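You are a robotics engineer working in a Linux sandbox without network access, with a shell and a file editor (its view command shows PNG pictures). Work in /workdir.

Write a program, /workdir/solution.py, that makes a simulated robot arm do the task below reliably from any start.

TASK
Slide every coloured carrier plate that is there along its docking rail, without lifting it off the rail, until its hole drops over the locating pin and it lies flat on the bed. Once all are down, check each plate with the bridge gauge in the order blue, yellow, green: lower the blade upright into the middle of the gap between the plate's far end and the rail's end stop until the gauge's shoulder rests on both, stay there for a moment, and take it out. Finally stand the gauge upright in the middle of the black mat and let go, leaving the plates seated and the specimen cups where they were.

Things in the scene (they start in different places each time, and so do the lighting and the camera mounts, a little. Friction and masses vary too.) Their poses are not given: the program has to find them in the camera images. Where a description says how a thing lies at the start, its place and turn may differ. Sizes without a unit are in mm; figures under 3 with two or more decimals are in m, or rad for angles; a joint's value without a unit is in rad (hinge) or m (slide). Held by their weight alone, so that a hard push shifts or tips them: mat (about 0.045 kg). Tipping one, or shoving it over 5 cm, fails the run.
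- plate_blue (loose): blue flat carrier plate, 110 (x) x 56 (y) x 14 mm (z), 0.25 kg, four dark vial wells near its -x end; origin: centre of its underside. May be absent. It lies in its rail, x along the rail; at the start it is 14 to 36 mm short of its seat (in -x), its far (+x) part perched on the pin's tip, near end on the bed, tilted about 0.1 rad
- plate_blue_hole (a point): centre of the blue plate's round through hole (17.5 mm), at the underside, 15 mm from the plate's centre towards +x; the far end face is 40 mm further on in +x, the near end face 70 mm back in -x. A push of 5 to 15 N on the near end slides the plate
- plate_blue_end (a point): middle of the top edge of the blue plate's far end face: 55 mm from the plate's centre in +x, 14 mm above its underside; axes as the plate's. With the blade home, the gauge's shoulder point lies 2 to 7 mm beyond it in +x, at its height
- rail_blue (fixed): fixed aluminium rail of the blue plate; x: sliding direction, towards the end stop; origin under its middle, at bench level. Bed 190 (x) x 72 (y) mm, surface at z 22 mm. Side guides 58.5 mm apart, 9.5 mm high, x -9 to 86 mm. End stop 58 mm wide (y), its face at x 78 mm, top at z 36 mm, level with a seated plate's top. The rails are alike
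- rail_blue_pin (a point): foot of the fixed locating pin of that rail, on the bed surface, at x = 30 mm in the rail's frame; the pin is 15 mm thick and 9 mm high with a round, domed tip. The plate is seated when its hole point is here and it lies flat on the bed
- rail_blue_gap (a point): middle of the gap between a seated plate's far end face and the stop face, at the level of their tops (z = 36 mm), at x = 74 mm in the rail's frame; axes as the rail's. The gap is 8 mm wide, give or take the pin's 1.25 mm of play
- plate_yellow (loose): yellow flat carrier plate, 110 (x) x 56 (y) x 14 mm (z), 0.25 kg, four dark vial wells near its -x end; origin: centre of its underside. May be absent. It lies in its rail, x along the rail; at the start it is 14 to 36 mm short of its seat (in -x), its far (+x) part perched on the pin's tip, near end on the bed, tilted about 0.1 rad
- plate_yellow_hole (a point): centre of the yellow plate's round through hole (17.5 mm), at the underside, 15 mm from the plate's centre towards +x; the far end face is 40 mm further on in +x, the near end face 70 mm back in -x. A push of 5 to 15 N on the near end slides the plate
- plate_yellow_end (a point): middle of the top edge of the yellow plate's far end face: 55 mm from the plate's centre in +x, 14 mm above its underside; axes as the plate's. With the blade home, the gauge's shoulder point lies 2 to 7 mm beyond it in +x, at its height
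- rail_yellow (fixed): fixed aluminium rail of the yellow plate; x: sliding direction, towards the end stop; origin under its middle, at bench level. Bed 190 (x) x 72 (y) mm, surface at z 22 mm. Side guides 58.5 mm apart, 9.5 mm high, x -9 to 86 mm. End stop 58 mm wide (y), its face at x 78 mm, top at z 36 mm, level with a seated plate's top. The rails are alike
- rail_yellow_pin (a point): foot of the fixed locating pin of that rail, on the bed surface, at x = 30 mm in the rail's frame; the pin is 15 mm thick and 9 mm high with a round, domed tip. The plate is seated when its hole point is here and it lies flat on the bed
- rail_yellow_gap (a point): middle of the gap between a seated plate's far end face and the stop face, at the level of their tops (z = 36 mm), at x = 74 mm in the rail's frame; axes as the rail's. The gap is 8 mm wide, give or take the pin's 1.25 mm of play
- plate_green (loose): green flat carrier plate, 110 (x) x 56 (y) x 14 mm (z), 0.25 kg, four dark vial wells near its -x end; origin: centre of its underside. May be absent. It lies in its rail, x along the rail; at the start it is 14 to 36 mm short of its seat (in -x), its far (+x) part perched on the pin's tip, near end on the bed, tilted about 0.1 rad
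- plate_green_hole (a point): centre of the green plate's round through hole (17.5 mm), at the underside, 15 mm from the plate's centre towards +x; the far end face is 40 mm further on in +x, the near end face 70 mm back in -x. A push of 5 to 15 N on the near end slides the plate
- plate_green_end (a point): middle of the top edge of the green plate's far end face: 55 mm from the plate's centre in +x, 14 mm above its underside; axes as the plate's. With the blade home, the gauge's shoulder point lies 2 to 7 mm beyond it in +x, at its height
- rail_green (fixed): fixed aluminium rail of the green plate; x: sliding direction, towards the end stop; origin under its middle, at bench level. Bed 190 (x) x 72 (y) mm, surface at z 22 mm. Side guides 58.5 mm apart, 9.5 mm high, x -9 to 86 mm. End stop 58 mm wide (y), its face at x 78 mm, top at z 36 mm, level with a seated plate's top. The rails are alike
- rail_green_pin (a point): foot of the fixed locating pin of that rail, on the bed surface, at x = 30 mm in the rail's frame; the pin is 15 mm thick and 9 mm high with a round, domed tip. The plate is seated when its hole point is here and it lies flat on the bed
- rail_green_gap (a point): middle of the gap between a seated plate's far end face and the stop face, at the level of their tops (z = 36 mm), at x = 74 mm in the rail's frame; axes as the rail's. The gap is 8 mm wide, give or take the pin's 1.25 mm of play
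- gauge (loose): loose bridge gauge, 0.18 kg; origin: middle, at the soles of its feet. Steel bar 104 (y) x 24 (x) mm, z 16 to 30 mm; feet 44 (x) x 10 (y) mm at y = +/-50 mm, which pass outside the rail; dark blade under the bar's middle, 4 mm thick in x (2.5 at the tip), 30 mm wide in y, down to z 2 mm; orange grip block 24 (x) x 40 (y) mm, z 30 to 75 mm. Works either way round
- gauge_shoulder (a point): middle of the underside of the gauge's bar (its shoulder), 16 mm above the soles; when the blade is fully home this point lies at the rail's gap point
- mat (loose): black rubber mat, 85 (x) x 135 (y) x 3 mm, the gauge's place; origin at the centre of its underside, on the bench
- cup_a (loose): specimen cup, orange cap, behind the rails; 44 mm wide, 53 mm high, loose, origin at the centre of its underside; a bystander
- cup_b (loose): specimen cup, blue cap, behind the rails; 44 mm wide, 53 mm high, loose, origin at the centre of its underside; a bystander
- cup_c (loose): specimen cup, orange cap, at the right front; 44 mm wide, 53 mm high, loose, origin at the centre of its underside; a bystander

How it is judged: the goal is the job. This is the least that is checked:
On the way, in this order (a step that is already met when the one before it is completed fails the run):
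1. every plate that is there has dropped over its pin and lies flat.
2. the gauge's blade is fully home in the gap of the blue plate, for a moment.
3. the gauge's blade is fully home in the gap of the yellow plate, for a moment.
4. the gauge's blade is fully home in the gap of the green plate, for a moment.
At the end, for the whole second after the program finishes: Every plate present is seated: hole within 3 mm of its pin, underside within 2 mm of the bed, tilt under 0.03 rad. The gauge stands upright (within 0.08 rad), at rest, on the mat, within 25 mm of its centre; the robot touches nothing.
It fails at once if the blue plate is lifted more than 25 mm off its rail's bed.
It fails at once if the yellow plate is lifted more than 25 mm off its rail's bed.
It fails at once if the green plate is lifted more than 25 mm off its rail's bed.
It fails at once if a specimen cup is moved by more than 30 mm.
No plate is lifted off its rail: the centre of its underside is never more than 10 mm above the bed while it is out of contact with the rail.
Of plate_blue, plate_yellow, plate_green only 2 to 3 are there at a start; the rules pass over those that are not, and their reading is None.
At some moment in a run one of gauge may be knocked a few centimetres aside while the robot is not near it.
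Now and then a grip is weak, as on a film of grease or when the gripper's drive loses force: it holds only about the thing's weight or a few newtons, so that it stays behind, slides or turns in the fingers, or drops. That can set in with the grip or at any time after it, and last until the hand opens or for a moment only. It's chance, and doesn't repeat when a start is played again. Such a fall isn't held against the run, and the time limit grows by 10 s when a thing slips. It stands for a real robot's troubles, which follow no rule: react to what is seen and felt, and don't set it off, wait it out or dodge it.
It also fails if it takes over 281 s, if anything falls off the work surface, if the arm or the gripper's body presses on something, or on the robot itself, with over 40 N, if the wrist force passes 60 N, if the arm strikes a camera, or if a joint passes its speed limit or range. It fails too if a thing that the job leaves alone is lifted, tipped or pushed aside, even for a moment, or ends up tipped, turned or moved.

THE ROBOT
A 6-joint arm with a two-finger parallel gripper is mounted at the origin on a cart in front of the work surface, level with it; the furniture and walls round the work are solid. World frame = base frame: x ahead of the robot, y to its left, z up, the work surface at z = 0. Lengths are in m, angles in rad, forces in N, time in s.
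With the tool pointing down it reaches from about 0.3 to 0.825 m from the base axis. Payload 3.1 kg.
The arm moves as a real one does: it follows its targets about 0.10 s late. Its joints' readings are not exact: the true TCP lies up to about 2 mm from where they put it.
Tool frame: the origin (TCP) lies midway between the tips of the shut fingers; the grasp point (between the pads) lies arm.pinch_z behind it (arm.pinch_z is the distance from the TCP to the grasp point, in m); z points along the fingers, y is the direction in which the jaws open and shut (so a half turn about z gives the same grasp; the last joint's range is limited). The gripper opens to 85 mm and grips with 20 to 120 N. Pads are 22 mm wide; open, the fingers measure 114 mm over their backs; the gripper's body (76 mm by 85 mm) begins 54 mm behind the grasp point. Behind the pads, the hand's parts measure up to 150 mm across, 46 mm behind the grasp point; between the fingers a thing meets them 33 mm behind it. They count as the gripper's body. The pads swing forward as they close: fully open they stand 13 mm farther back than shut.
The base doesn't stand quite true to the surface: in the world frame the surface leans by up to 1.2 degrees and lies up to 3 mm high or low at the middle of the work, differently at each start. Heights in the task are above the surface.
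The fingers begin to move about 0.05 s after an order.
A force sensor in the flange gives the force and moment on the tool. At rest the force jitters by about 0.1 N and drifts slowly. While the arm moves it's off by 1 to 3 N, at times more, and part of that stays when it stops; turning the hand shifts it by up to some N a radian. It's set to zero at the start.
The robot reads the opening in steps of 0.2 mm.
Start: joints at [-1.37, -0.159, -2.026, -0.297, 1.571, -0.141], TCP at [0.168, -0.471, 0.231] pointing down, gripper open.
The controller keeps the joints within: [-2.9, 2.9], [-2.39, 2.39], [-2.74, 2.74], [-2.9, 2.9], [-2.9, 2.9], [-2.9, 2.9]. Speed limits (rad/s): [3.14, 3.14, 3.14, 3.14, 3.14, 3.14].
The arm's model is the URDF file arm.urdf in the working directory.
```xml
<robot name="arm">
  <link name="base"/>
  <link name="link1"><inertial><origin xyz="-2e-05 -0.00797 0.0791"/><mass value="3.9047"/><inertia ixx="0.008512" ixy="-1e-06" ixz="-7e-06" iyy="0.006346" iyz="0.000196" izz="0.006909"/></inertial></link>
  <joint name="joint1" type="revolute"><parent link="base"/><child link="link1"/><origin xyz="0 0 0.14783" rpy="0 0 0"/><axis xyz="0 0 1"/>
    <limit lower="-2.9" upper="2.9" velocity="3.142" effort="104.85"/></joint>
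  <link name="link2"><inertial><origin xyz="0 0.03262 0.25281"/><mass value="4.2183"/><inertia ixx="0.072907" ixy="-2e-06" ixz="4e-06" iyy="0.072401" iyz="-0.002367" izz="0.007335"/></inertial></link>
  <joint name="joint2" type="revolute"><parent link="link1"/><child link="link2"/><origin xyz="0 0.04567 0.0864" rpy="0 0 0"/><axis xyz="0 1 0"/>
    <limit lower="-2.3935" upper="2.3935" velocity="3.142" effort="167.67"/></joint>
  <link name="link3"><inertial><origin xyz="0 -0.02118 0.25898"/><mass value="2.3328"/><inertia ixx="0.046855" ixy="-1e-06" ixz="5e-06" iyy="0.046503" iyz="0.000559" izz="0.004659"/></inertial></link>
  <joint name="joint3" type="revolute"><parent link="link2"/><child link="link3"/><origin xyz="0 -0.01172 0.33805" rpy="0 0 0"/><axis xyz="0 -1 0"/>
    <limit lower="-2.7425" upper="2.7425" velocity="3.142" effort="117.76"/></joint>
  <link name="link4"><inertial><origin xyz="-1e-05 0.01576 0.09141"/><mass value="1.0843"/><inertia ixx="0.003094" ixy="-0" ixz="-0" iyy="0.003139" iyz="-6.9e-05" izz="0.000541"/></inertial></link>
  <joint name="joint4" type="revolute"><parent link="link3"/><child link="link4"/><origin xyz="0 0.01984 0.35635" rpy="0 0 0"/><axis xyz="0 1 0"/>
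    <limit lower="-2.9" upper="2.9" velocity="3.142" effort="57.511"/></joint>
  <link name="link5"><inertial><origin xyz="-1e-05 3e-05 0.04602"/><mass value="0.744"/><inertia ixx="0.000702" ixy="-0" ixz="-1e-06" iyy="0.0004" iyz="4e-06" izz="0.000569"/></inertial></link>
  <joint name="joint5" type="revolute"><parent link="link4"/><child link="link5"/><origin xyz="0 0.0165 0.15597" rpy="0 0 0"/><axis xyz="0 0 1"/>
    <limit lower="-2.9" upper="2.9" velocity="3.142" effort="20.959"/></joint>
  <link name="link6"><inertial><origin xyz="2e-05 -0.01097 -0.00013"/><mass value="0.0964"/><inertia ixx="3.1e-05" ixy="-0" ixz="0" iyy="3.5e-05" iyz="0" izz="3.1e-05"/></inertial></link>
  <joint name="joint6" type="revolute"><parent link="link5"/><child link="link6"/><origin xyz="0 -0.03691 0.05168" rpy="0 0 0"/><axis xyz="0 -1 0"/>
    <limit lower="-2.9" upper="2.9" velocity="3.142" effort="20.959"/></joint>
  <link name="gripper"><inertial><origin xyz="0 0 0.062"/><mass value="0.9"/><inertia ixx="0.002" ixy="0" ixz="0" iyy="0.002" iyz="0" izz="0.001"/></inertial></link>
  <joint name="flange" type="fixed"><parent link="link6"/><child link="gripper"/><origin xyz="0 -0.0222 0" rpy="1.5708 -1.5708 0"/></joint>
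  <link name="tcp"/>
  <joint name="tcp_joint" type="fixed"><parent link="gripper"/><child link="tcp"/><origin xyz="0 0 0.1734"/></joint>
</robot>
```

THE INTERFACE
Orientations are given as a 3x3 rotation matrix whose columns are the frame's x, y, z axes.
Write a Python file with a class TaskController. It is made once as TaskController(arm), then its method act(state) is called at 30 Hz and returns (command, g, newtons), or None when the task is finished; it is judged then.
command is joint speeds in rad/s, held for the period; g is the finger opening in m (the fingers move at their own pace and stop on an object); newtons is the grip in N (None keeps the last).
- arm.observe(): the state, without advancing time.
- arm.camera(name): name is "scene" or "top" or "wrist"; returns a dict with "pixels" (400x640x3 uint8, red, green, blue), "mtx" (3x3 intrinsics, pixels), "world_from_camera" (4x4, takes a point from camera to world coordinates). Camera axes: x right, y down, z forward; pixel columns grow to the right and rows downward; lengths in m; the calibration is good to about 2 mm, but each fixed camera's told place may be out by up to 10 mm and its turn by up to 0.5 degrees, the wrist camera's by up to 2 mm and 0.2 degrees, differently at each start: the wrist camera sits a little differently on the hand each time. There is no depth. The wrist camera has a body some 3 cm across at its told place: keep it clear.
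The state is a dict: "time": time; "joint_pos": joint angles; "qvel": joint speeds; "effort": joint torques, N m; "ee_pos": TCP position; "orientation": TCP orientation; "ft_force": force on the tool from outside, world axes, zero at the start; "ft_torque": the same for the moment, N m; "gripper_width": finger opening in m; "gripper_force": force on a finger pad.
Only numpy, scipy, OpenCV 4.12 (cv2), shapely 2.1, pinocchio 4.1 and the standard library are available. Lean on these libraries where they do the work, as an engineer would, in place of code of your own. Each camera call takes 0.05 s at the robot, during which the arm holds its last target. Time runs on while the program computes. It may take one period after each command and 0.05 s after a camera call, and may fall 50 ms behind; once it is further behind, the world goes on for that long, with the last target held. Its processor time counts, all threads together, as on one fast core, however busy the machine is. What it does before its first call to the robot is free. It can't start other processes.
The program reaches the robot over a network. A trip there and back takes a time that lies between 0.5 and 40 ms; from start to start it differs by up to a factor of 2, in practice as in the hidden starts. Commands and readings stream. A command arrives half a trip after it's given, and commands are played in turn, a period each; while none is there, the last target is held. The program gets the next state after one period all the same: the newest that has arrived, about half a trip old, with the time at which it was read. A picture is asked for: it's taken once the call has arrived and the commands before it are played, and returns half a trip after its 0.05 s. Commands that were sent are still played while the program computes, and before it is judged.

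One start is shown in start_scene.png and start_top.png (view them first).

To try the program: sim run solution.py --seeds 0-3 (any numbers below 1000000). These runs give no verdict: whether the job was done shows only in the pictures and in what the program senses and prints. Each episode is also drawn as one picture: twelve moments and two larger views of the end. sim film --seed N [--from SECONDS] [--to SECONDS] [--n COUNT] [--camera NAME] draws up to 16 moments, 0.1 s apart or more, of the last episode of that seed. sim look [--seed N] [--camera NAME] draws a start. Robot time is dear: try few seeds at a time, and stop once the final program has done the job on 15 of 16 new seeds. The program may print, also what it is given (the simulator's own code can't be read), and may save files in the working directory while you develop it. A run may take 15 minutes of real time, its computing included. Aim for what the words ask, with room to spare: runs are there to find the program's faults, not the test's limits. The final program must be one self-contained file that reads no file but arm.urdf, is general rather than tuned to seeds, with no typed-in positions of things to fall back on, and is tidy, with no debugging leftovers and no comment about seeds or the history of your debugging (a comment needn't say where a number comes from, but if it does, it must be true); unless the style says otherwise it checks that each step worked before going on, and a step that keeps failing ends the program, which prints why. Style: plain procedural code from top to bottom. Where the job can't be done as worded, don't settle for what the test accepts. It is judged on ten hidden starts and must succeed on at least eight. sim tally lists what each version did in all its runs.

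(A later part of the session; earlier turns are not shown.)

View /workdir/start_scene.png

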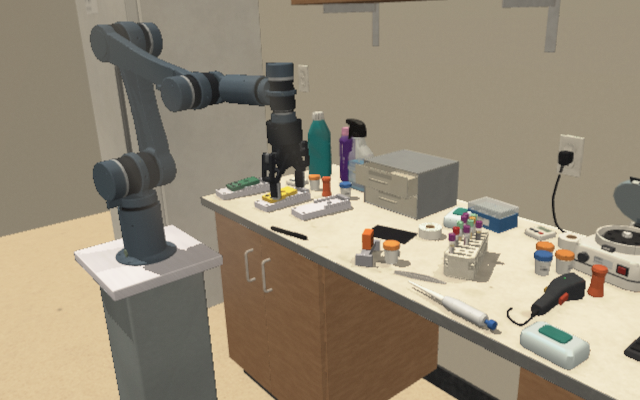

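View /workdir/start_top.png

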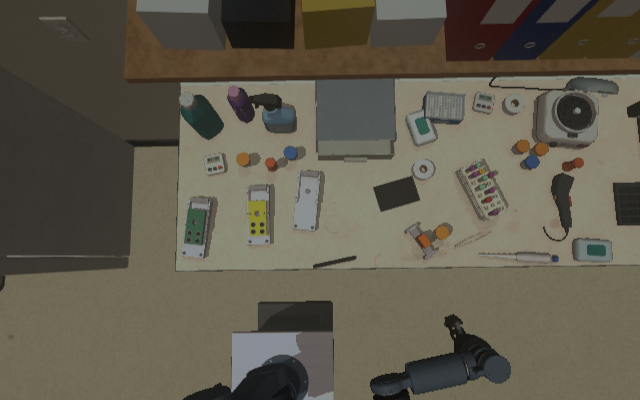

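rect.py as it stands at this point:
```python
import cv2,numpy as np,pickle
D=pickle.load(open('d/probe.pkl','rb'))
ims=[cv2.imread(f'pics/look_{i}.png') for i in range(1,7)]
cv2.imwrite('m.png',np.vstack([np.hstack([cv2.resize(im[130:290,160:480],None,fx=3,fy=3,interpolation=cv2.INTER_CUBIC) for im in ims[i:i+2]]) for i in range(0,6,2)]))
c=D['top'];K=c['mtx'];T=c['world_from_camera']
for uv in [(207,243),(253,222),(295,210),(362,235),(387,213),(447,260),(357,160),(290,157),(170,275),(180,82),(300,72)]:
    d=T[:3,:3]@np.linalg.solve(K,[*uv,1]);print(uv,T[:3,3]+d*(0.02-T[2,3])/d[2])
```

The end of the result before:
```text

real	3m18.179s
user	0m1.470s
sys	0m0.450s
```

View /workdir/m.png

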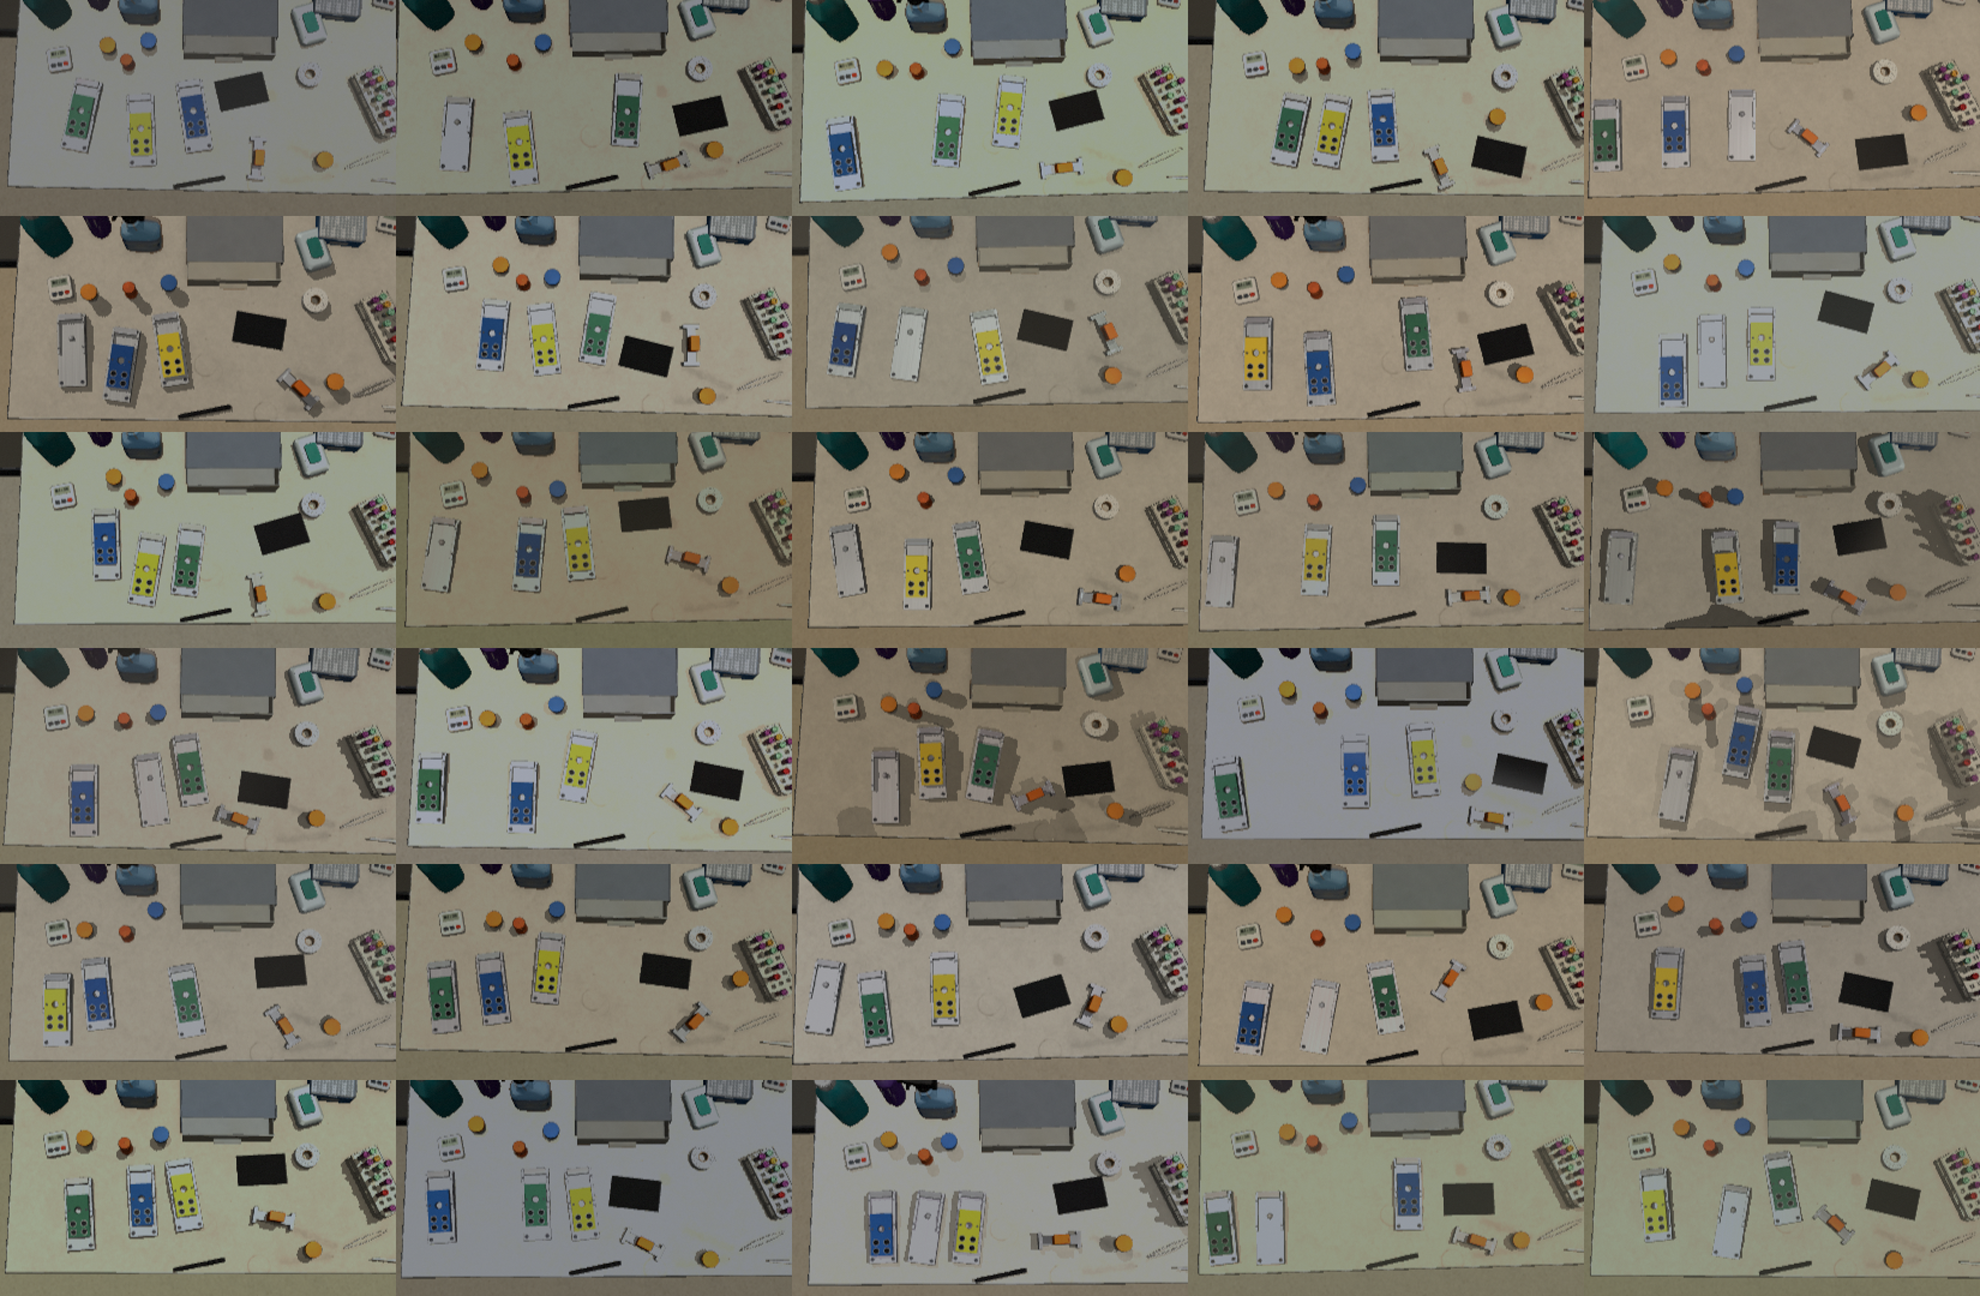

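```bash
cd /workdir; cat > dots.py <<'E'
import pickle,cv2,numpy as np
from scipy.optimize import least_squares
from scipy import ndimage as ndi
np.set_printoptions(precision=2,suppress=True,linewidth=200)
D,l=pickle.load(open('d/collect.pkl','rb'))
def dots(c,r):
    g=c['pixels'].astype(np.float32).mean(2)
    k=2*int(r+2.5)+1
    d=1-g/np.maximum(cv2.morphologyEx(g,cv2.MORPH_CLOSE,cv2.getStructuringElement(cv2.MORPH_ELLIPSE,(k,k))),1)
    s=r*.7
    xx,yy,xy=[ndi.gaussian_filter(d,s,order=o) for o in((0,2),(2,0),(1,1))]
    b=-((xx+yy)/2+np.hypot((xx-yy)/2,xy))*s*s
    out=[]
    for y,x in np.argwhere((b==ndi.maximum_filter(b,5))&(b>.04)):
        if 6<y<393 and 6<x<633:
            S=ndi.gaussian_filter(d[y-6:y+7,x-6:x+7],1.)
            n=int(r+1.5);p=np.array([x,y],float)
            for _ in range(10):
                P=cv2.getRectSubPix(d,(2*n+1,2*n+1),tuple(p));Y,X=np.mgrid[-n:n+1,-n:n+1]
                w=np.clip(P-.4*P[n,n],0,None)*np.clip(r+1.5-np.hypot(X,Y),0,1)+1e-9
                p=p+[(w*X).sum()/w.sum(),(w*Y).sum()/w.sum()]
            out.append((*p,b[y,x]))
    return np.array(out)
def back(c,uv,z):
    T=c['world_from_camera'];d=np.c_[uv,np.ones(len(uv))]@np.linalg.inv(c['mtx']).T@T[:3,:3].T
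    return T[:3,3]+d*((z-T[2,3])/d[:,2:])
if __name__=='__main__':
  ims=[]
  for k in ['y0','y2','g0','g2','b0','b2']:
    im=D[k]['pixels'][...,::-1].copy()
    for r,col in((2,(0,0,255)),(4,(0,255,0))):
        P=dots(D[k],r)
        for x,y,b in P: cv2.circle(im,(round(x),round(y)),3+2*r,col)
    ims.append(im)
  cv2.imwrite('m.png',np.vstack([np.hstack(ims[i:i+2]) for i in range(0,6,2)]))
  # rectified pictures
  ims=[]
  for k,c0,yaw in (('y2',(.572,-.047),0.0),('b2',(.478,.228),0.09),('g2',(.532,.085),0.1)):
    c=D[k];X,Y=np.meshgrid(np.arange(-.11,.11,.0002),np.arange(.05,-.05,-.0002))
    P=np.stack([c0[0]+X*np.cos(yaw)-Y*np.sin(yaw),c0[1]+X*np.sin(yaw)+Y*np.cos(yaw),X*0+.0315],-1)
    T=c['world_from_camera'];u=(P-T[:3,3])@T[:3,:3]@c['mtx'].T;u=(u[...,:2]/u[...,2:]).astype(np.float32)
    ims.append(cv2.remap(c['pixels'][...,::-1],u,None,cv2.INTER_CUBIC))
  cv2.imwrite('m2.png',np.vstack(ims))
E
python dots.py
```

View /workdir/m.png

View /workdir/m2.png

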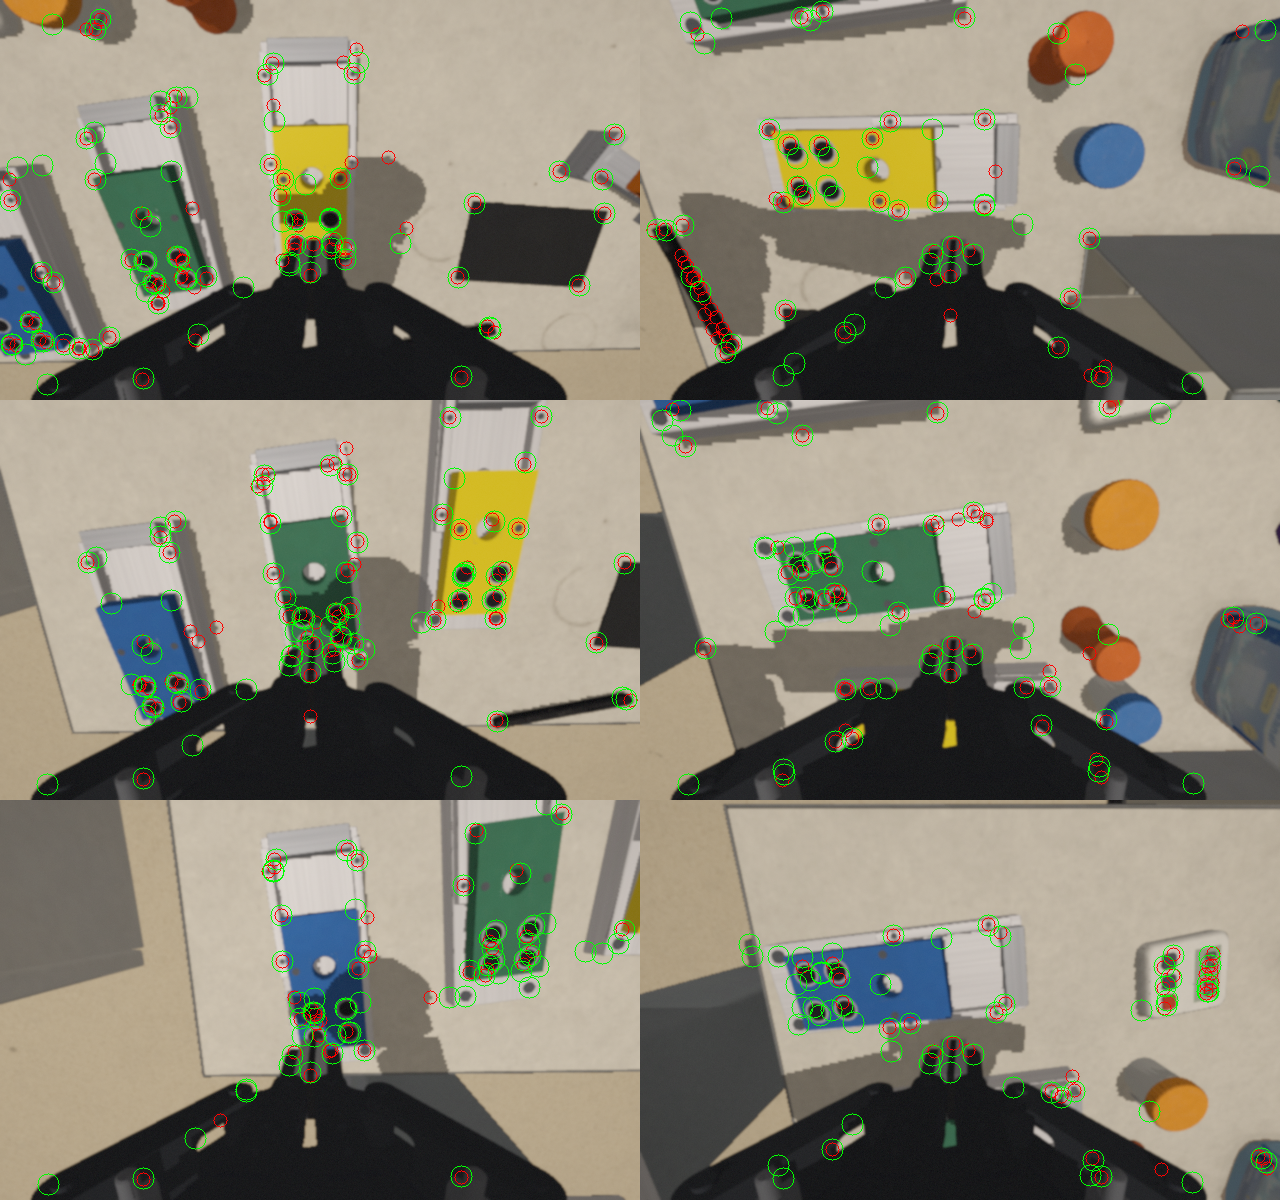

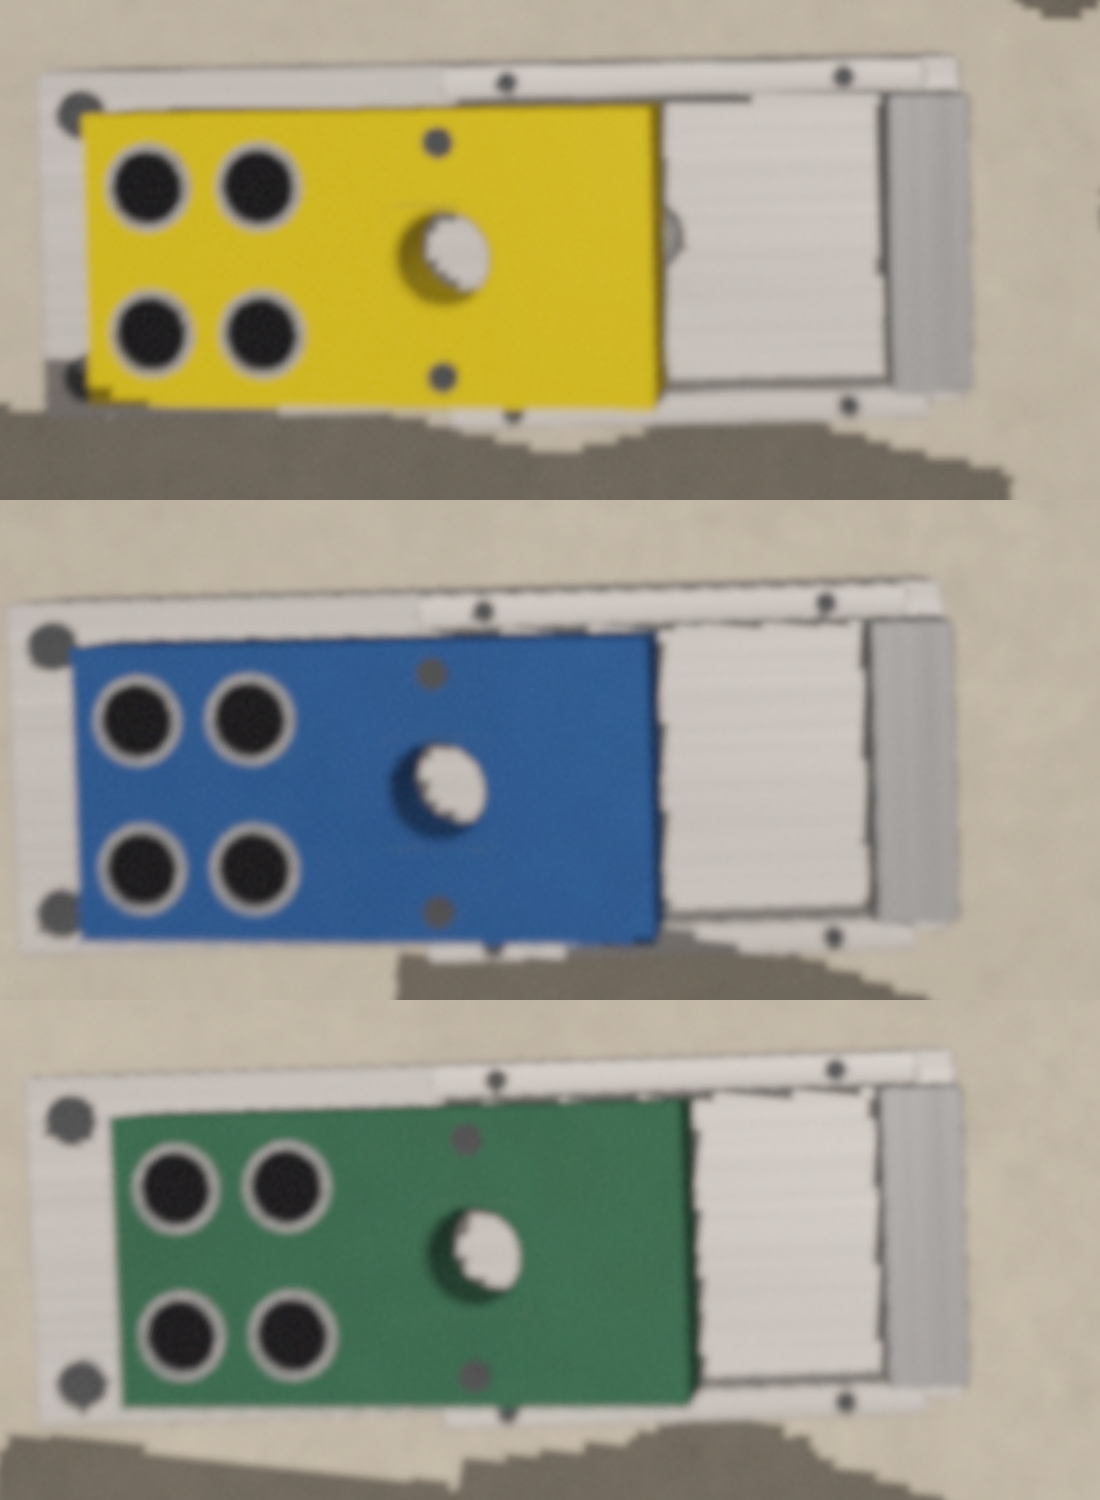

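```bash
cd /workdir; cat > p1_head.py <<'E'
"""Seat the carrier plates on their pins, check each with the bridge gauge, park the gauge on the mat.

The overhead camera gives rough places. The wrist camera gives exact poses, by fitting each part's
edges. Contacts are felt with the force sensor. Every routine that moves the arm is a generator
which yields one command per period, so the job reads from top to bottom in do_job().
Poses are 4x4 matrices; lengths are in m.
"""
from collections import deque
from itertools import product
from types import SimpleNamespace

import cv2
import numpy as np
import pinocchio as pin
from scipy.ndimage import map_coordinates
from scipy.optimize import least_squares
from scipy.spatial.transform import Rotation
from shapely import MultiPoint

cv2.setNumThreads(1)

MM = 1e-3
PERIOD = 1 / 30

# Rail, in its own frame. The screws (x, y, z, radius) were measured in wrist pictures.
BED_Z = 22 * MM
TOP_Z = 36 * MM
STOP_X = 78 * MM
SEAT_X = 15 * MM
GUIDE_SCREWS = np.array([(x, y, 31.7, 2.0) for x in (3, 70) for y in (-33, 33)]) * MM
BED_SCREWS = np.array([(-86, y, 22.2, 4.5) for y in (-28, 28)]) * MM

# Plate, in its own frame. The wells were measured in wrist pictures.
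PLATE_BOX = np.array([(-55, -28, 0), (55, 28, 14)]) * MM
WELLS = np.array([(x, y, 14.4, 7.0) for x in (-42, -20) for y in (-14.5, 14.5)]) * MM

# Gauge, in its own frame.
SHOULDER_Z = 16 * MM
BLOCK_BOX = np.array([(-12, -20, 30), (12, 20, 75)]) * MM
BLOCK_ROUNDING = 2 * MM
STEEL_BOXES = np.array([[(-12, -52, 16), (12, 52, 30)],
                        [(-22, -55, 0), (22, -45, 28)],
                        [(-22, 45, 0), (22, 55, 28)]]) * MM

MAT_BOX = np.array([(-42.5, -67.5, 0), (42.5, 67.5, 3)]) * MM

# Per colour: hue range in degrees, and the mix of red, green and blue in which it stands out.
HUES = {"blue": (195, 240), "yellow": (38, 72), "green": (100, 170), "orange": (8, 50)}
MIXES = {"blue": (-1, 0, 1), "yellow": (0.5, 0.5, -1), "green": (-1, 1, 0), "orange": (1, 0, -1)}


class Failure(Exception):
    """A step that kept failing."""


# ---------------------------------------------------------------- poses

def pose(x=0.0, y=0.0, z=0.0, rx=0.0, ry=0.0, rz=0.0):
    """Pose from a shift and a rotation vector."""
    result = np.eye(4)
    result[:3, :3] = pin.exp3(np.array([rx, ry, rz], float))
    result[:3, 3] = x, y, z
    return result


def between(a, b):
    """Pose of b in the frame of a."""
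    return np.linalg.solve(a, b)


def apply(frame, points):
    return np.asarray(points) @ frame[:3, :3].T + frame[:3, 3]


def heading(frame):
    return np.arctan2(frame[1, 0], frame[0, 0])


def wrap(angle):
    return (angle + np.pi) % (2 * np.pi) - np.pi


def lean(frame):
    """Angle between a frame's z axis and that of its parent."""
    return np.arccos(np.clip(frame[2, 2], -1, 1))


# ---------------------------------------------------------------- pictures

def make_view(shot):
    return SimpleNamespace(rgb=shot["pixels"].astype(np.float32), mtx=shot["mtx"],
                           camera=shot["world_from_camera"])


def project(view, points):
    rays = (points - view.camera[:3, 3]) @ view.camera[:3, :3] @ view.mtx.T
    return rays[:, :2] / rays[:, 2:]


def back_project(view, pixels, height):
    """World points at a given height that are seen at the given pixels."""
    rays = np.c_[pixels, np.ones(len(pixels))] @ np.linalg.inv(view.mtx).T @ view.camera[:3, :3].T
    return view.camera[:3, 3] + rays * (height - view.camera[2, 3]) / rays[:, 2:]


def balanced_hsv(view):
    """Hue, saturation and value, with the brighter half of the picture (the bench) made grey."""
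    sample = view.rgb[::4, ::4].reshape(-1, 3)
    light = sample.min(axis=1)
    bench = np.median(sample[light >= np.percentile(light, 75)], axis=0)
    return cv2.split(cv2.cvtColor(view.rgb / bench, cv2.COLOR_RGB2HSV))


def colour_mask(view, colour):
    hue, saturation, value = balanced_hsv(view)
    low, high = HUES[colour]
    least = 0.4 if colour == "orange" else 0.25
    return (hue > low) & (hue < high) & (saturation > least) & (value > 0.15)


def patches(view, mask, height):
    """The patches of a mask, each with the rectangle round it at a given height (x: long side)."""
    found = []
    for contour in cv2.findContours(mask.astype(np.uint8), cv2.RETR_EXTERNAL, cv2.CHAIN_APPROX_NONE)[0]:
        if cv2.contourArea(contour) < 30:
            continue
        outline = (back_project(view, contour[:, 0], height)[:, :2] / MM).astype(np.float32)
        (x, y), (length, width), angle = cv2.minAreaRect(outline)
        if length < width:
            length, width, angle = width, length, angle + 90
        if 0.25 < np.hypot(x, y) * MM < 0.8:
            found.append(SimpleNamespace(
                frame=pose(x * MM, y * MM, height, rz=np.radians(angle)), pixels=contour[:, 0],
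                size=np.array([length, width]) * MM, fill=cv2.contourArea(outline) / (length * width)))
    return found


def misfit(patch, length, width):
    """How unlike a filled rectangle of this size a patch is."""
    return np.abs(np.log(patch.size / (length, width))).sum() + 1 - patch.fill


# ---------------------------------------------------------------- edge fitting
# An edge set is (points, tangents, kind), in a part's frame. Seen from the camera, the tangents run
# anticlockwise round the feature. The kind is a colour, "dark" (darker inside) or "any".

def corners(box, rounding=0.0):
    points = np.array(list(product(*(box + [[rounding], [-rounding]]).T)))
    if not rounding:
        return points
    ball = np.array([d for d in product((-2, -1, 0, 1, 2), repeat=3) if np.abs(d).max() == 2])
    return (points[:, None] + rounding * ball / np.linalg.norm(ball, axis=1)[:, None]).reshape(-1, 3)


def disc_edges(discs, count=16):
    angles = np.arange(count) * 2 * np.pi / count
    radial = np.c_[np.cos(angles), np.sin(angles), np.zeros(count)]
    points = np.vstack([disc[:3] + disc[3] * radial for disc in discs])
    return points, np.tile(np.cross([0, 0, 1], radial), (len(discs), 1)), "dark"


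def outline_edges(view, frame, vertices, kind, blockers=()):
    """Points on the outline of a convex part, less those hidden by boxes."""
    pixels = project(view, apply(frame, vertices)).astype(np.float32)
    hull = cv2.convexHull(pixels, clockwise=True, returnPoints=False)[:, 0]
    points, tangents = [np.empty((0, 3))], [np.empty((0, 3))]
    for a, b in zip(hull, np.roll(hull, -1)):
        count = int(np.linalg.norm(pixels[b] - pixels[a]) / 4)
        side = vertices[b] - vertices[a]
        if count > 1:
            points.append(vertices[a] + np.linspace(0, 1, count + 1)[1:-1, None] * side)
            tangents.append(np.tile(side / np.linalg.norm(side), (count - 1, 1)))
    points, tangents = np.vstack(points), np.vstack(tangents)
    sight = between(frame, view.camera)[:3, 3] - points
    seen = np.ones(len(points), bool)
    for box in blockers:
        crossings = (box[:, None] - points) / (sight + 1e-12)
        enter, leave = crossings.min(axis=0).max(axis=1), crossings.max(axis=0).min(axis=1)
        seen &= np.maximum(enter, 0.002) > leave
    return points[seen], tangents[seen], kind


def edge_strengths(view, frame, edges, offsets):
    """For each edge point in the picture: itself, its pixel, its normal, and the contrast along that."""
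    points, tangents, kind = edges
    pixels = project(view, apply(frame, points))
    along = project(view, apply(frame, points + 0.1 * MM * tangents)) - pixels
    normals = along[:, ::-1] * (-1, 1) / np.linalg.norm(along, axis=1)[:, None]
    inside = ((pixels > 3) & (pixels < np.array(view.rgb.shape[1::-1]) - 4)).all(axis=1)
    points, pixels, normals = points[inside], pixels[inside], normals[inside]
    if not len(points):
        return points, pixels, normals, np.empty((0, len(offsets)))
    line = pixels[:, None] + offsets[:, None] * normals[:, None]
    inner, outer = (cv2.remap(view.rgb, (line + side * normals[:, None]).astype(np.float32), None,
                              cv2.INTER_CUBIC) for side in (-0.75, 0.75))
    if kind == "dark":
        contrast = (outer - inner).mean(axis=2)
    elif kind == "any":
        contrast = np.abs(outer - inner).max(axis=2)
    else:
        contrast = (inner - outer) @ np.array(MIXES[kind], float)
    return points, pixels, normals, contrast


def match_edges(view, frame, edges, reach):
    """The edge in the picture that goes with each point: (points, pixels, normals, weights)."""
    step = 0.25
    offsets = np.arange(-reach - step, reach + 1.5 * step, step)
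    points, pixels, normals, contrast = edge_strengths(view, frame, edges, offsets)
    middle = contrast[:, 1:-1]
    peaks = (middle >= contrast[:, :-2]) & (middle > contrast[:, 2:]) & (middle > 4)
    merit = peaks * np.minimum(middle, 40) * np.exp(-(offsets[1:-1] / reach) ** 2)
    rows, best = np.arange(len(points)), merit.argmax(axis=1)
    weights = peaks[rows, best] * np.clip(middle[rows, best] / 12, 0, 1)
    return points, pixels + offsets[1 + best, None] * normals, normals, weights


def fit_pose(views, model, guess, spread, reaches):
    """Fit model(view, frame), a list of edge sets, to the views.

    spread is how far the pose may be from the guess (shifts, then turns, in the part's frame);
    reaches is how far to look for edges in each round, in pixels.
    Returns the pose and, for each edge set, the share of its points that lie on an edge.
    """
    def errors(frame, view, match):
        return ((project(view, apply(frame, match[0])) - match[1]) * match[2]).sum(axis=1)

    def residuals(change):
        frame = guess @ pose(*(change * spread))
        error = np.concatenate([errors(frame, view, match) for view, match in pairs])
        return np.r_[weights * error / np.hypot(1, error / (0.3 * reach)), change]

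    change, frame = np.zeros(6), guess
    for reach in reaches:
        pairs = [(view, match_edges(view, frame, edges, reach)) for view in views
                 for edges in model(view, frame)]
        weights = np.concatenate([match[3] for _, match in pairs])
        change = least_squares(residuals, change, method="lm", max_nfev=40, xtol=1e-3).x
        frame = guess @ pose(*(change * spread))
    hits = [(np.abs(errors(frame, view, match)) < 0.8) & (match[3] > 0) for view, match in pairs]
    sets = len(hits) // len(views)
    hits = [np.concatenate(hits[i::sets]) for i in range(sets)]
    return frame, np.array([hit.sum() / max(len(hit), 1) for hit in hits])


def spread_of(shift_mm, turn):
    return np.r_[np.broadcast_to(shift_mm, 3) * MM, np.broadcast_to(turn, 3)]


# ---------------------------------------------------------------- finding the parts

def plate_model(colour):
    return lambda view, frame: [outline_edges(view, frame, corners(PLATE_BOX), colour), disc_edges(WELLS)]


def rail_model(view, frame):
    return [disc_edges(GUIDE_SCREWS), disc_edges(BED_SCREWS)]


def spot_plate(view, colour):
    """Rough pose of a plate's top face, or None. Its dark wells tell which end is the near one."""
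    candidates = patches(view, colour_mask(view, colour), TOP_Z + 5 * MM)
    best = min(candidates, key=lambda patch: misfit(patch, 0.110, 0.056), default=None)
    if best is None or misfit(best, 0.110, 0.056) > 0.55:
        return None
    grid = np.array(list(product(np.linspace(12, 48, 13), np.linspace(-20, 20, 13), [0]))) * MM
    ends = [best.frame, best.frame @ pose(rz=np.pi)]
    value = view.rgb.max(axis=2)
    return max(ends, key=lambda end: np.percentile(
        map_coordinates(value, project(view, apply(end, grid)).T[::-1], order=1), 15))


def spot_mat(view):
    """Rough pose of the mat, or None."""
    value = balanced_hsv(view)[2]
    masks = [cv2.morphologyEx((value < level).astype(np.uint8), cv2.MORPH_OPEN, np.ones((5, 5)))
             for level in (0.2, 0.3, 0.4, 0.5, 0.6, 0.7)]
    candidates = [patch for mask in masks for patch in patches(view, mask, 0.0)]
    best = min(candidates, key=lambda patch: misfit(patch, 0.135, 0.085), default=None)
    if best is None or misfit(best, 0.135, 0.085) > 0.4:
        return None
    return best.frame @ pose(rz=np.pi / 2)


def spot_gauge(view):
    """Places of the orange patches that might be the gauge's block, the likeliest first."""
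    candidates = patches(view, colour_mask(view, "orange"), 0.06)
    candidates = [patch for patch in candidates if misfit(patch, 0.042, 0.025) < 1.2]
    return [patch.frame[:3, 3] for patch in sorted(candidates, key=lambda p: misfit(p, 0.042, 0.025))]
E
cat > t_top.py <<'E'
exec(open('p1_head.py').read())
import pickle
np.set_printoptions(precision=3,suppress=True,linewidth=200)
c=pickle.load(open('d/probe.pkl','rb'))['top']
ims=[]
for s in range(36):
    im=cv2.imread(f'tops/{s}.png');c['pixels']=im[...,::-1];v=make_view(c);o=''
    for col in ('blue','yellow','green'):
        m=sorted(round(float(misfit(p,.11,.056)),2) for p in patches(v,colour_mask(v,col),.041))[:2];f=spot_plate(v,col)
        o+=f'{col[0]} {m} {None if f is None else round(heading(f),2)} | '
    m=spot_mat(v);g=spot_gauge(v)
    print(s,o,None if m is None else m[:2,3],sorted(round(float(misfit(p,.042,.025)),2) for p in patches(v,colour_mask(v,'orange'),.06))[:3])
    cv2.circle(im,project(v,g[0][None])[0].astype(int),12,(0,0,255));cv2.circle(im,project(v,m[None,:3,3])[0].astype(int),5,(0,255,0));ims.append(im[150:290,310:490])
cv2.imwrite('m.png',np.vstack([np.hstack(ims[i:i+9]) for i in range(0,36,9)]))
E
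python t_top.py
```

View /workdir/m.png

```text
0 b [0.19, 1.46] 0.13 | y [0.02] 0.0 | g [0.21] 0.14 |  [ 0.478 -0.26 ] [0.33, 0.57, 0.65]
1 b [0.23, 1.49] -0.03 | y [0.13] 0.04 | g [] None |  [ 0.621 -0.394] [0.35, 0.46, 0.7]
2 b [0.13, 1.5] 0.07 | y [0.1] -0.05 | g [0.34] 0.02 |  [ 0.601 -0.378] [0.31, 0.43, 0.68]
3 b [0.13, 1.47] -0.14 | y [0.1] 0.12 | g [] None |  [ 0.602 -0.396] [0.31, 0.51, 0.65]
4 b [0.16, 1.51] 0.08 | y [0.13, 1.73] 0.17 | g [0.13] -0.0 |  [ 0.584 -0.373] [0.37, 0.49, 0.67]
5 b [0.11, 1.26] -0.14 | y [0.11, 1.82] -0.14 | g [0.32] -0.0 |  [ 0.54  -0.383] [0.33, 0.51, 0.58]
6 b [0.1, 0.73] 0.15 | y [0.08, 1.92] 0.01 | g [0.38] -0.17 |  [ 0.635 -0.259] [0.31, 0.55, 0.6]
7 b [1.17, 1.42] None | y [0.12] 0.14 | g [0.22] -0.08 |  [ 0.569 -0.425] [0.28, 0.51, 0.69]
8 b [0.19, 1.54] 0.18 | y [0.11, 2.16] -0.12 | g [0.32] -0.09 |  [ 0.583 -0.373] [0.3, 0.48, 0.66]
9 b [0.11, 1.55] 0.06 | y [0.1, 2.79] -0.18 | g [0.16] -0.18 |  [ 0.459 -0.44 ] [0.32, 0.55, 0.63]
10 b [0.04, 1.03] 0.02 | y [] None | g [0.32] 0.05 |  [ 0.472 -0.405] [0.26, 0.4, 0.67]
11 b [0.16, 1.49] -0.13 | y [0.13] 0.15 | g [] None |  [ 0.572 -0.306] [0.27, 0.5, 0.62]
12 b [0.15, 1.52] -0.07 | y [0.12, 2.23] 0.11 | g [0.28] -0.17 |  [ 0.503 -0.279] [0.3, 0.62, 0.64]
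13 b [0.19, 1.01] -0.1 | y [0.12] 0.16 | g [] None |  [ 0.574 -0.289] [0.39, 0.61, 0.64]
14 b [0.18, 1.46] 0.08 | y [0.03] 0.03 | g [0.36] 0.07 |  [ 0.535 -0.46 ] [0.43, 0.55, 0.63]
15 b [0.11, 1.54] 0.07 | y [0.09, 1.65] -0.0 | g [] None |  [ 0.623 -0.313] [0.24, 0.65, 0.67]
16 b [0.09, 1.57] 0.02 | y [0.09, 2.95] -0.15 | g [0.28] -0.12 |  [ 0.607 -0.367] [0.29, 0.38, 0.65]
17 b [0.21, 1.33] -0.08 | y [0.13] 0.11 | g [] None |  [ 0.66  -0.279] [0.28, 0.58, 0.64]
18 b [1.52, 1.91] None | y [0.1] 0.01 | g [0.38] 0.15 |  [ 0.59  -0.294] [0.35, 0.55, 0.68]
19 b [1.56, 2.48] None | y [0.11] -0.04 | g [0.46] -0.01 |  [ 0.541 -0.343] [0.23, 0.41, 0.69]
20 b [0.09, 1.45] -0.01 | y [0.12] 0.1 | g [] None |  [ 0.599 -0.35 ] [0.21, 0.53, 0.68]
21 b [0.09, 1.58] 0.03 | y [] None | g [0.22] 0.15 |  [ 0.499 -0.317] [0.27, 0.66, 0.71]
22 b [0.11, 1.57] 0.01 | y [0.11, 2.03] -0.18 | g [0.32] -0.0 |  [ 0.522 -0.468] [0.33, 0.62, 0.69]
23 b [1.49, 2.54] None | y [0.11] 0.06 | g [0.43] -0.18 |  [ 0.528 -0.403] [0.24, 0.52, 0.7]
24 b [0.04, 1.5] 0.01 | y [0.14, 1.55] 0.07 | g [0.14] 0.17 |  [ 0.542 -0.498] [0.31, 0.51, 0.6]
25 b [0.14, 0.8] -0.19 | y [] None | g [0.31] -0.07 |  [ 0.614 -0.28 ] [0.28, 0.47, 0.61]
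26 b [0.14, 1.1] 0.12 | y [0.05] 0.03 | g [0.41] 0.17 |  [ 0.592 -0.362] [0.4, 0.44, 0.63]
27 b [0.14, 1.16] 0.15 | y [0.1] -0.09 | g [0.11] 0.13 |  [ 0.592 -0.333] [0.3, 0.48, 0.61]
28 b [1.48, 2.67] None | y [0.09] 0.04 | g [0.22] 0.14 |  [ 0.526 -0.279] [0.37, 0.51, 0.59]
29 b [0.17, 1.5] -0.11 | y [] None | g [0.43] 0.16 |  [ 0.46  -0.431] [0.23, 0.54, 0.66]
30 b [0.11, 1.57] 0.09 | y [0.13] -0.04 | g [0.43] 0.11 |  [ 0.535 -0.365] [0.2, 0.43, 0.64]
31 b [0.15, 1.53] 0.06 | y [0.1, 2.25] 0.17 | g [0.18] 0.08 |  [ 0.639 -0.313] [0.3, 0.53, 0.65]
32 b [0.12, 1.28] 0.09 | y [0.11, 1.61] 0.13 | g [0.22] 0.05 |  [ 0.574 -0.251] [0.18, 0.4, 0.55]
33 b [0.03, 1.5] 0.02 | y [0.11, 2.23] -0.1 | g [] None |  [ 0.571 -0.383] [0.2, 0.45, 0.68]
34 b [0.1, 1.52] 0.02 | y [] None | g [0.46] 0.16 |  [ 0.561 -0.362] [0.25, 0.59, 0.65]
35 b [0.88, 1.54] None | y [0.1] 0.13 | g [0.45] 0.16 |  [ 0.559 -0.438] [0.26, 0.67, 0.68]
```

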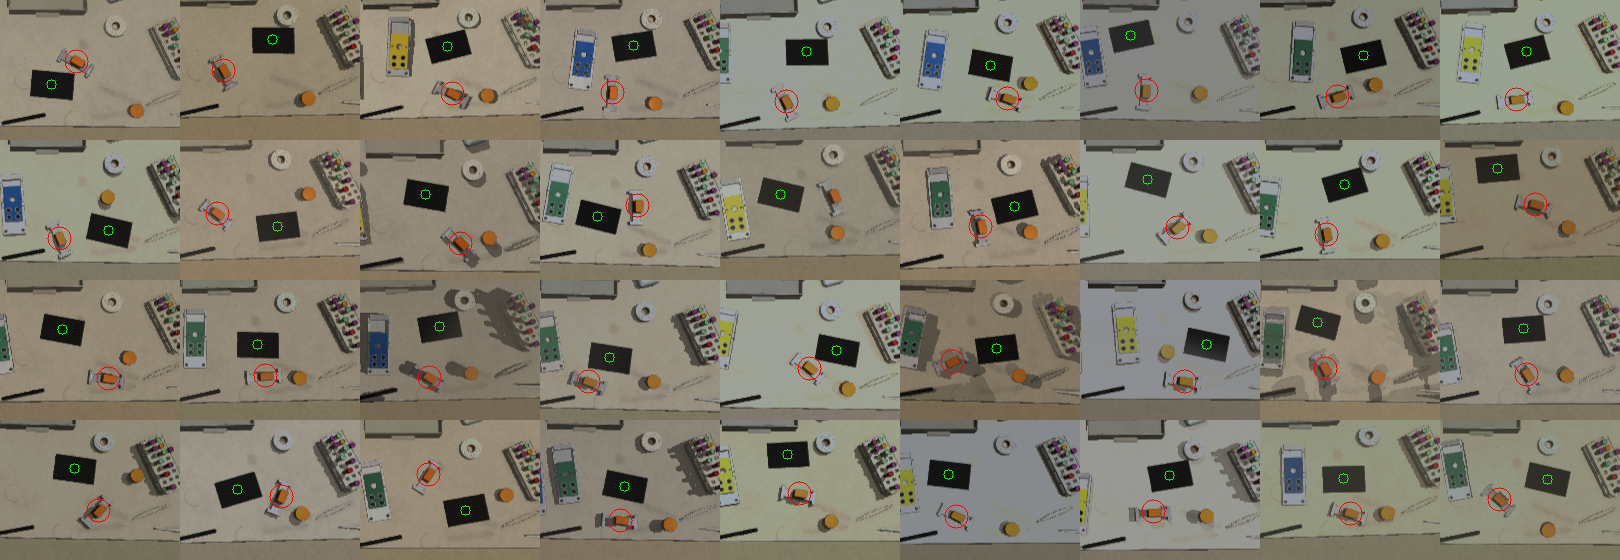

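```bash
cd /workdir; python - <<'E'
s=open('p1_head.py').read()
s=s.replace("""        outline = (back_project(view, contour[:, 0], height)[:, :2] / MM).astype(np.float32)
""","""        hull = cv2.convexHull(contour)[:, 0]
        outline = (back_project(view, hull, height)[:, :2] / MM).astype(np.float32)
""").replace("pixels=contour[:, 0],","pixels=hull,").replace("else 0.25","else 0.2").replace("0.056) > 0.55","0.056) > 0.45").replace("(100, 170)","(90, 180)")
s+='''

def fit_plate(view, colour, rough):
    """Pose of a plate in a wrist picture, or None. rough is the rough pose of its top face."""
    near = [patch for patch in patches(view, colour_mask(view, colour), rough[2, 3])
            if np.linalg.norm(patch.frame[:2, 3] - rough[:2, 3]) < 0.045]
    if not near:
        return None
    top = max(near, key=lambda patch: patch.size.prod()).frame
    if top[:3, 0] @ rough[:3, 0] < 0:
        top = top @ pose(rz=np.pi)
    plate, support = fit_pose([view], plate_model(colour), top @ pose(z=-PLATE_BOX[1, 2]),
                              spread_of(10, (0.03, 0.1, 0.1)), (10, 6, 4, 2, 2))
    return plate if support.min() > 0.6 else None


def fit_rail(view, plate, bench):
    """Pose of the rail under a plate, or None. The search runs over all the play the plate has."""
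    foot = apply(plate, (PLATE_BOX[0, 0], 0, 0))
    under = laid_on(bench, foot, heading(plate))
    under[:3, 3] = foot
    tries = [under @ pose(x=x * MM, z=-BED_Z) @ pose(x=0.03, y=y * MM, rz=turn) @ pose(x=-0.03)
             for x in range(36, 82) for y in (-1.2, 0, 1.2) for turn in (-0.02, 0, 0.02)]
    screws = disc_edges(np.vstack([GUIDE_SCREWS, BED_SCREWS]), 8)
    guess = max(tries, key=lambda frame: np.clip(
        edge_strengths(view, frame, screws, np.zeros(1))[3], -25, 25).sum())
    rail, support = fit_pose([view], rail_model, guess, spread_of(5, 0.03), (3, 2, 1.5, 1.5))
    return rail if support[0] > 0.6 else None


def laid_on(bench, point, yaw):
    """Frame on the bench under a point, turned by yaw."""
    x, y, _ = apply(np.linalg.inv(bench), point)
    return bench @ pose(x, y, rz=yaw - heading(bench))
'''
open('p1_head.py','w').write(s)
E
python t_top.py | cut -c1-100 | awk 'NR%3==0'
cat > t_fit.py <<'E'
exec(open('p1_head.py').read())
import pickle,time
np.set_printoptions(precision=4,suppress=True,linewidth=200)
D,l=pickle.load(open('d/collect.pkl','rb'))
top=make_view(D['top'])
def sh(T): return np.r_[T[:3,3]*1000,pin.log3(T[:3,:3])]
for col in ('yellow','green','blue'):
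    r=spot_plate(top,col)
    for i in '02':
        v=make_view(D[col[0]+i]);t=time.time();p=fit_plate(v,col,r)
        if p is None: print(col,i,'none');continue
        R=fit_rail(v,p,np.eye(4));print(col,i,sh(p),None if R is None else (sh(R),sh(between(R,p))),time.time()-t)
E
python t_fit.py
```

```text
2 b [0.08, 1.46] 0.07 | y [0.05] -0.05 | g [0.07] 0.02 |  [ 0.601 -0.378] [0.24, 0.37, 0.64]
5 b [0.09, 1.48] -0.15 | y [0.06, 1.75] -0.15 | g [0.1] -0.0 |  [ 0.54  -0.383] [0.24, 0.46, 0.57]
8 b [0.51, 0.84] None | y [0.06, 2.02] -0.12 | g [0.06] -0.09 |  [ 0.583 -0.373] [0.23, 0.46, 0.64]
11 b [0.16, 1.45] -0.14 | y [0.07] 0.15 | g [] None |  [ 0.572 -0.306] [0.27, 0.47, 0.6]
14 b [0.2, 1.43] 0.05 | y [0.15] 0.04 | g [0.05] 0.08 |  [ 0.535 -0.46 ] [0.36, 0.51, 0.6]
17 b [0.62, 0.69] None | y [0.07] 0.11 | g [] None |  [ 0.66  -0.279] [0.2, 0.36, 0.62]
20 b [0.07, 1.42] -0.03 | y [0.09] 0.1 | g [] None |  [ 0.599 -0.35 ] [0.14, 0.51, 0.66]
23 b [1.46, 1.64] None | y [0.07] 0.06 | g [0.05] -0.18 |  [ 0.528 -0.403] [0.17, 0.45, 0.66]
26 b [0.14, 1.46] 0.14 | y [0.05] 0.03 | g [0.05] 0.18 |  [ 0.592 -0.362] [0.28, 0.4, 0.6]
29 b [0.13, 1.47] -0.11 | y [] None | g [0.06] 0.17 |  [ 0.46  -0.431] [0.15, 0.49, 0.63]
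32 b [0.1, 1.46] 0.08 | y [0.04, 1.54] 0.12 | g [0.07] 0.02 |  [ 0.574 -0.251] [0.12, 0.36, 0.53]
35 b [0.74, 0.89] None | y [0.07] 0.14 | g [0.07] 0.16 |  [ 0.559 -0.438] [0.22, 0.65, 0.66]
yellow 0 none
yellow 2 [538.3953 -46.9747  26.5067   0.0014  -0.0773   0.0203] (array([560.4484, -45.8466,   0.9035,   0.0162,   0.0175,   0.0214]), array([-22.5113,  -0.2396,  25.2254,  -0.0158,  -0.0946,  -0.0004])) 0.19932198524475098
green 0 none
green 2 none
blue 0 none
blue 2 none
```

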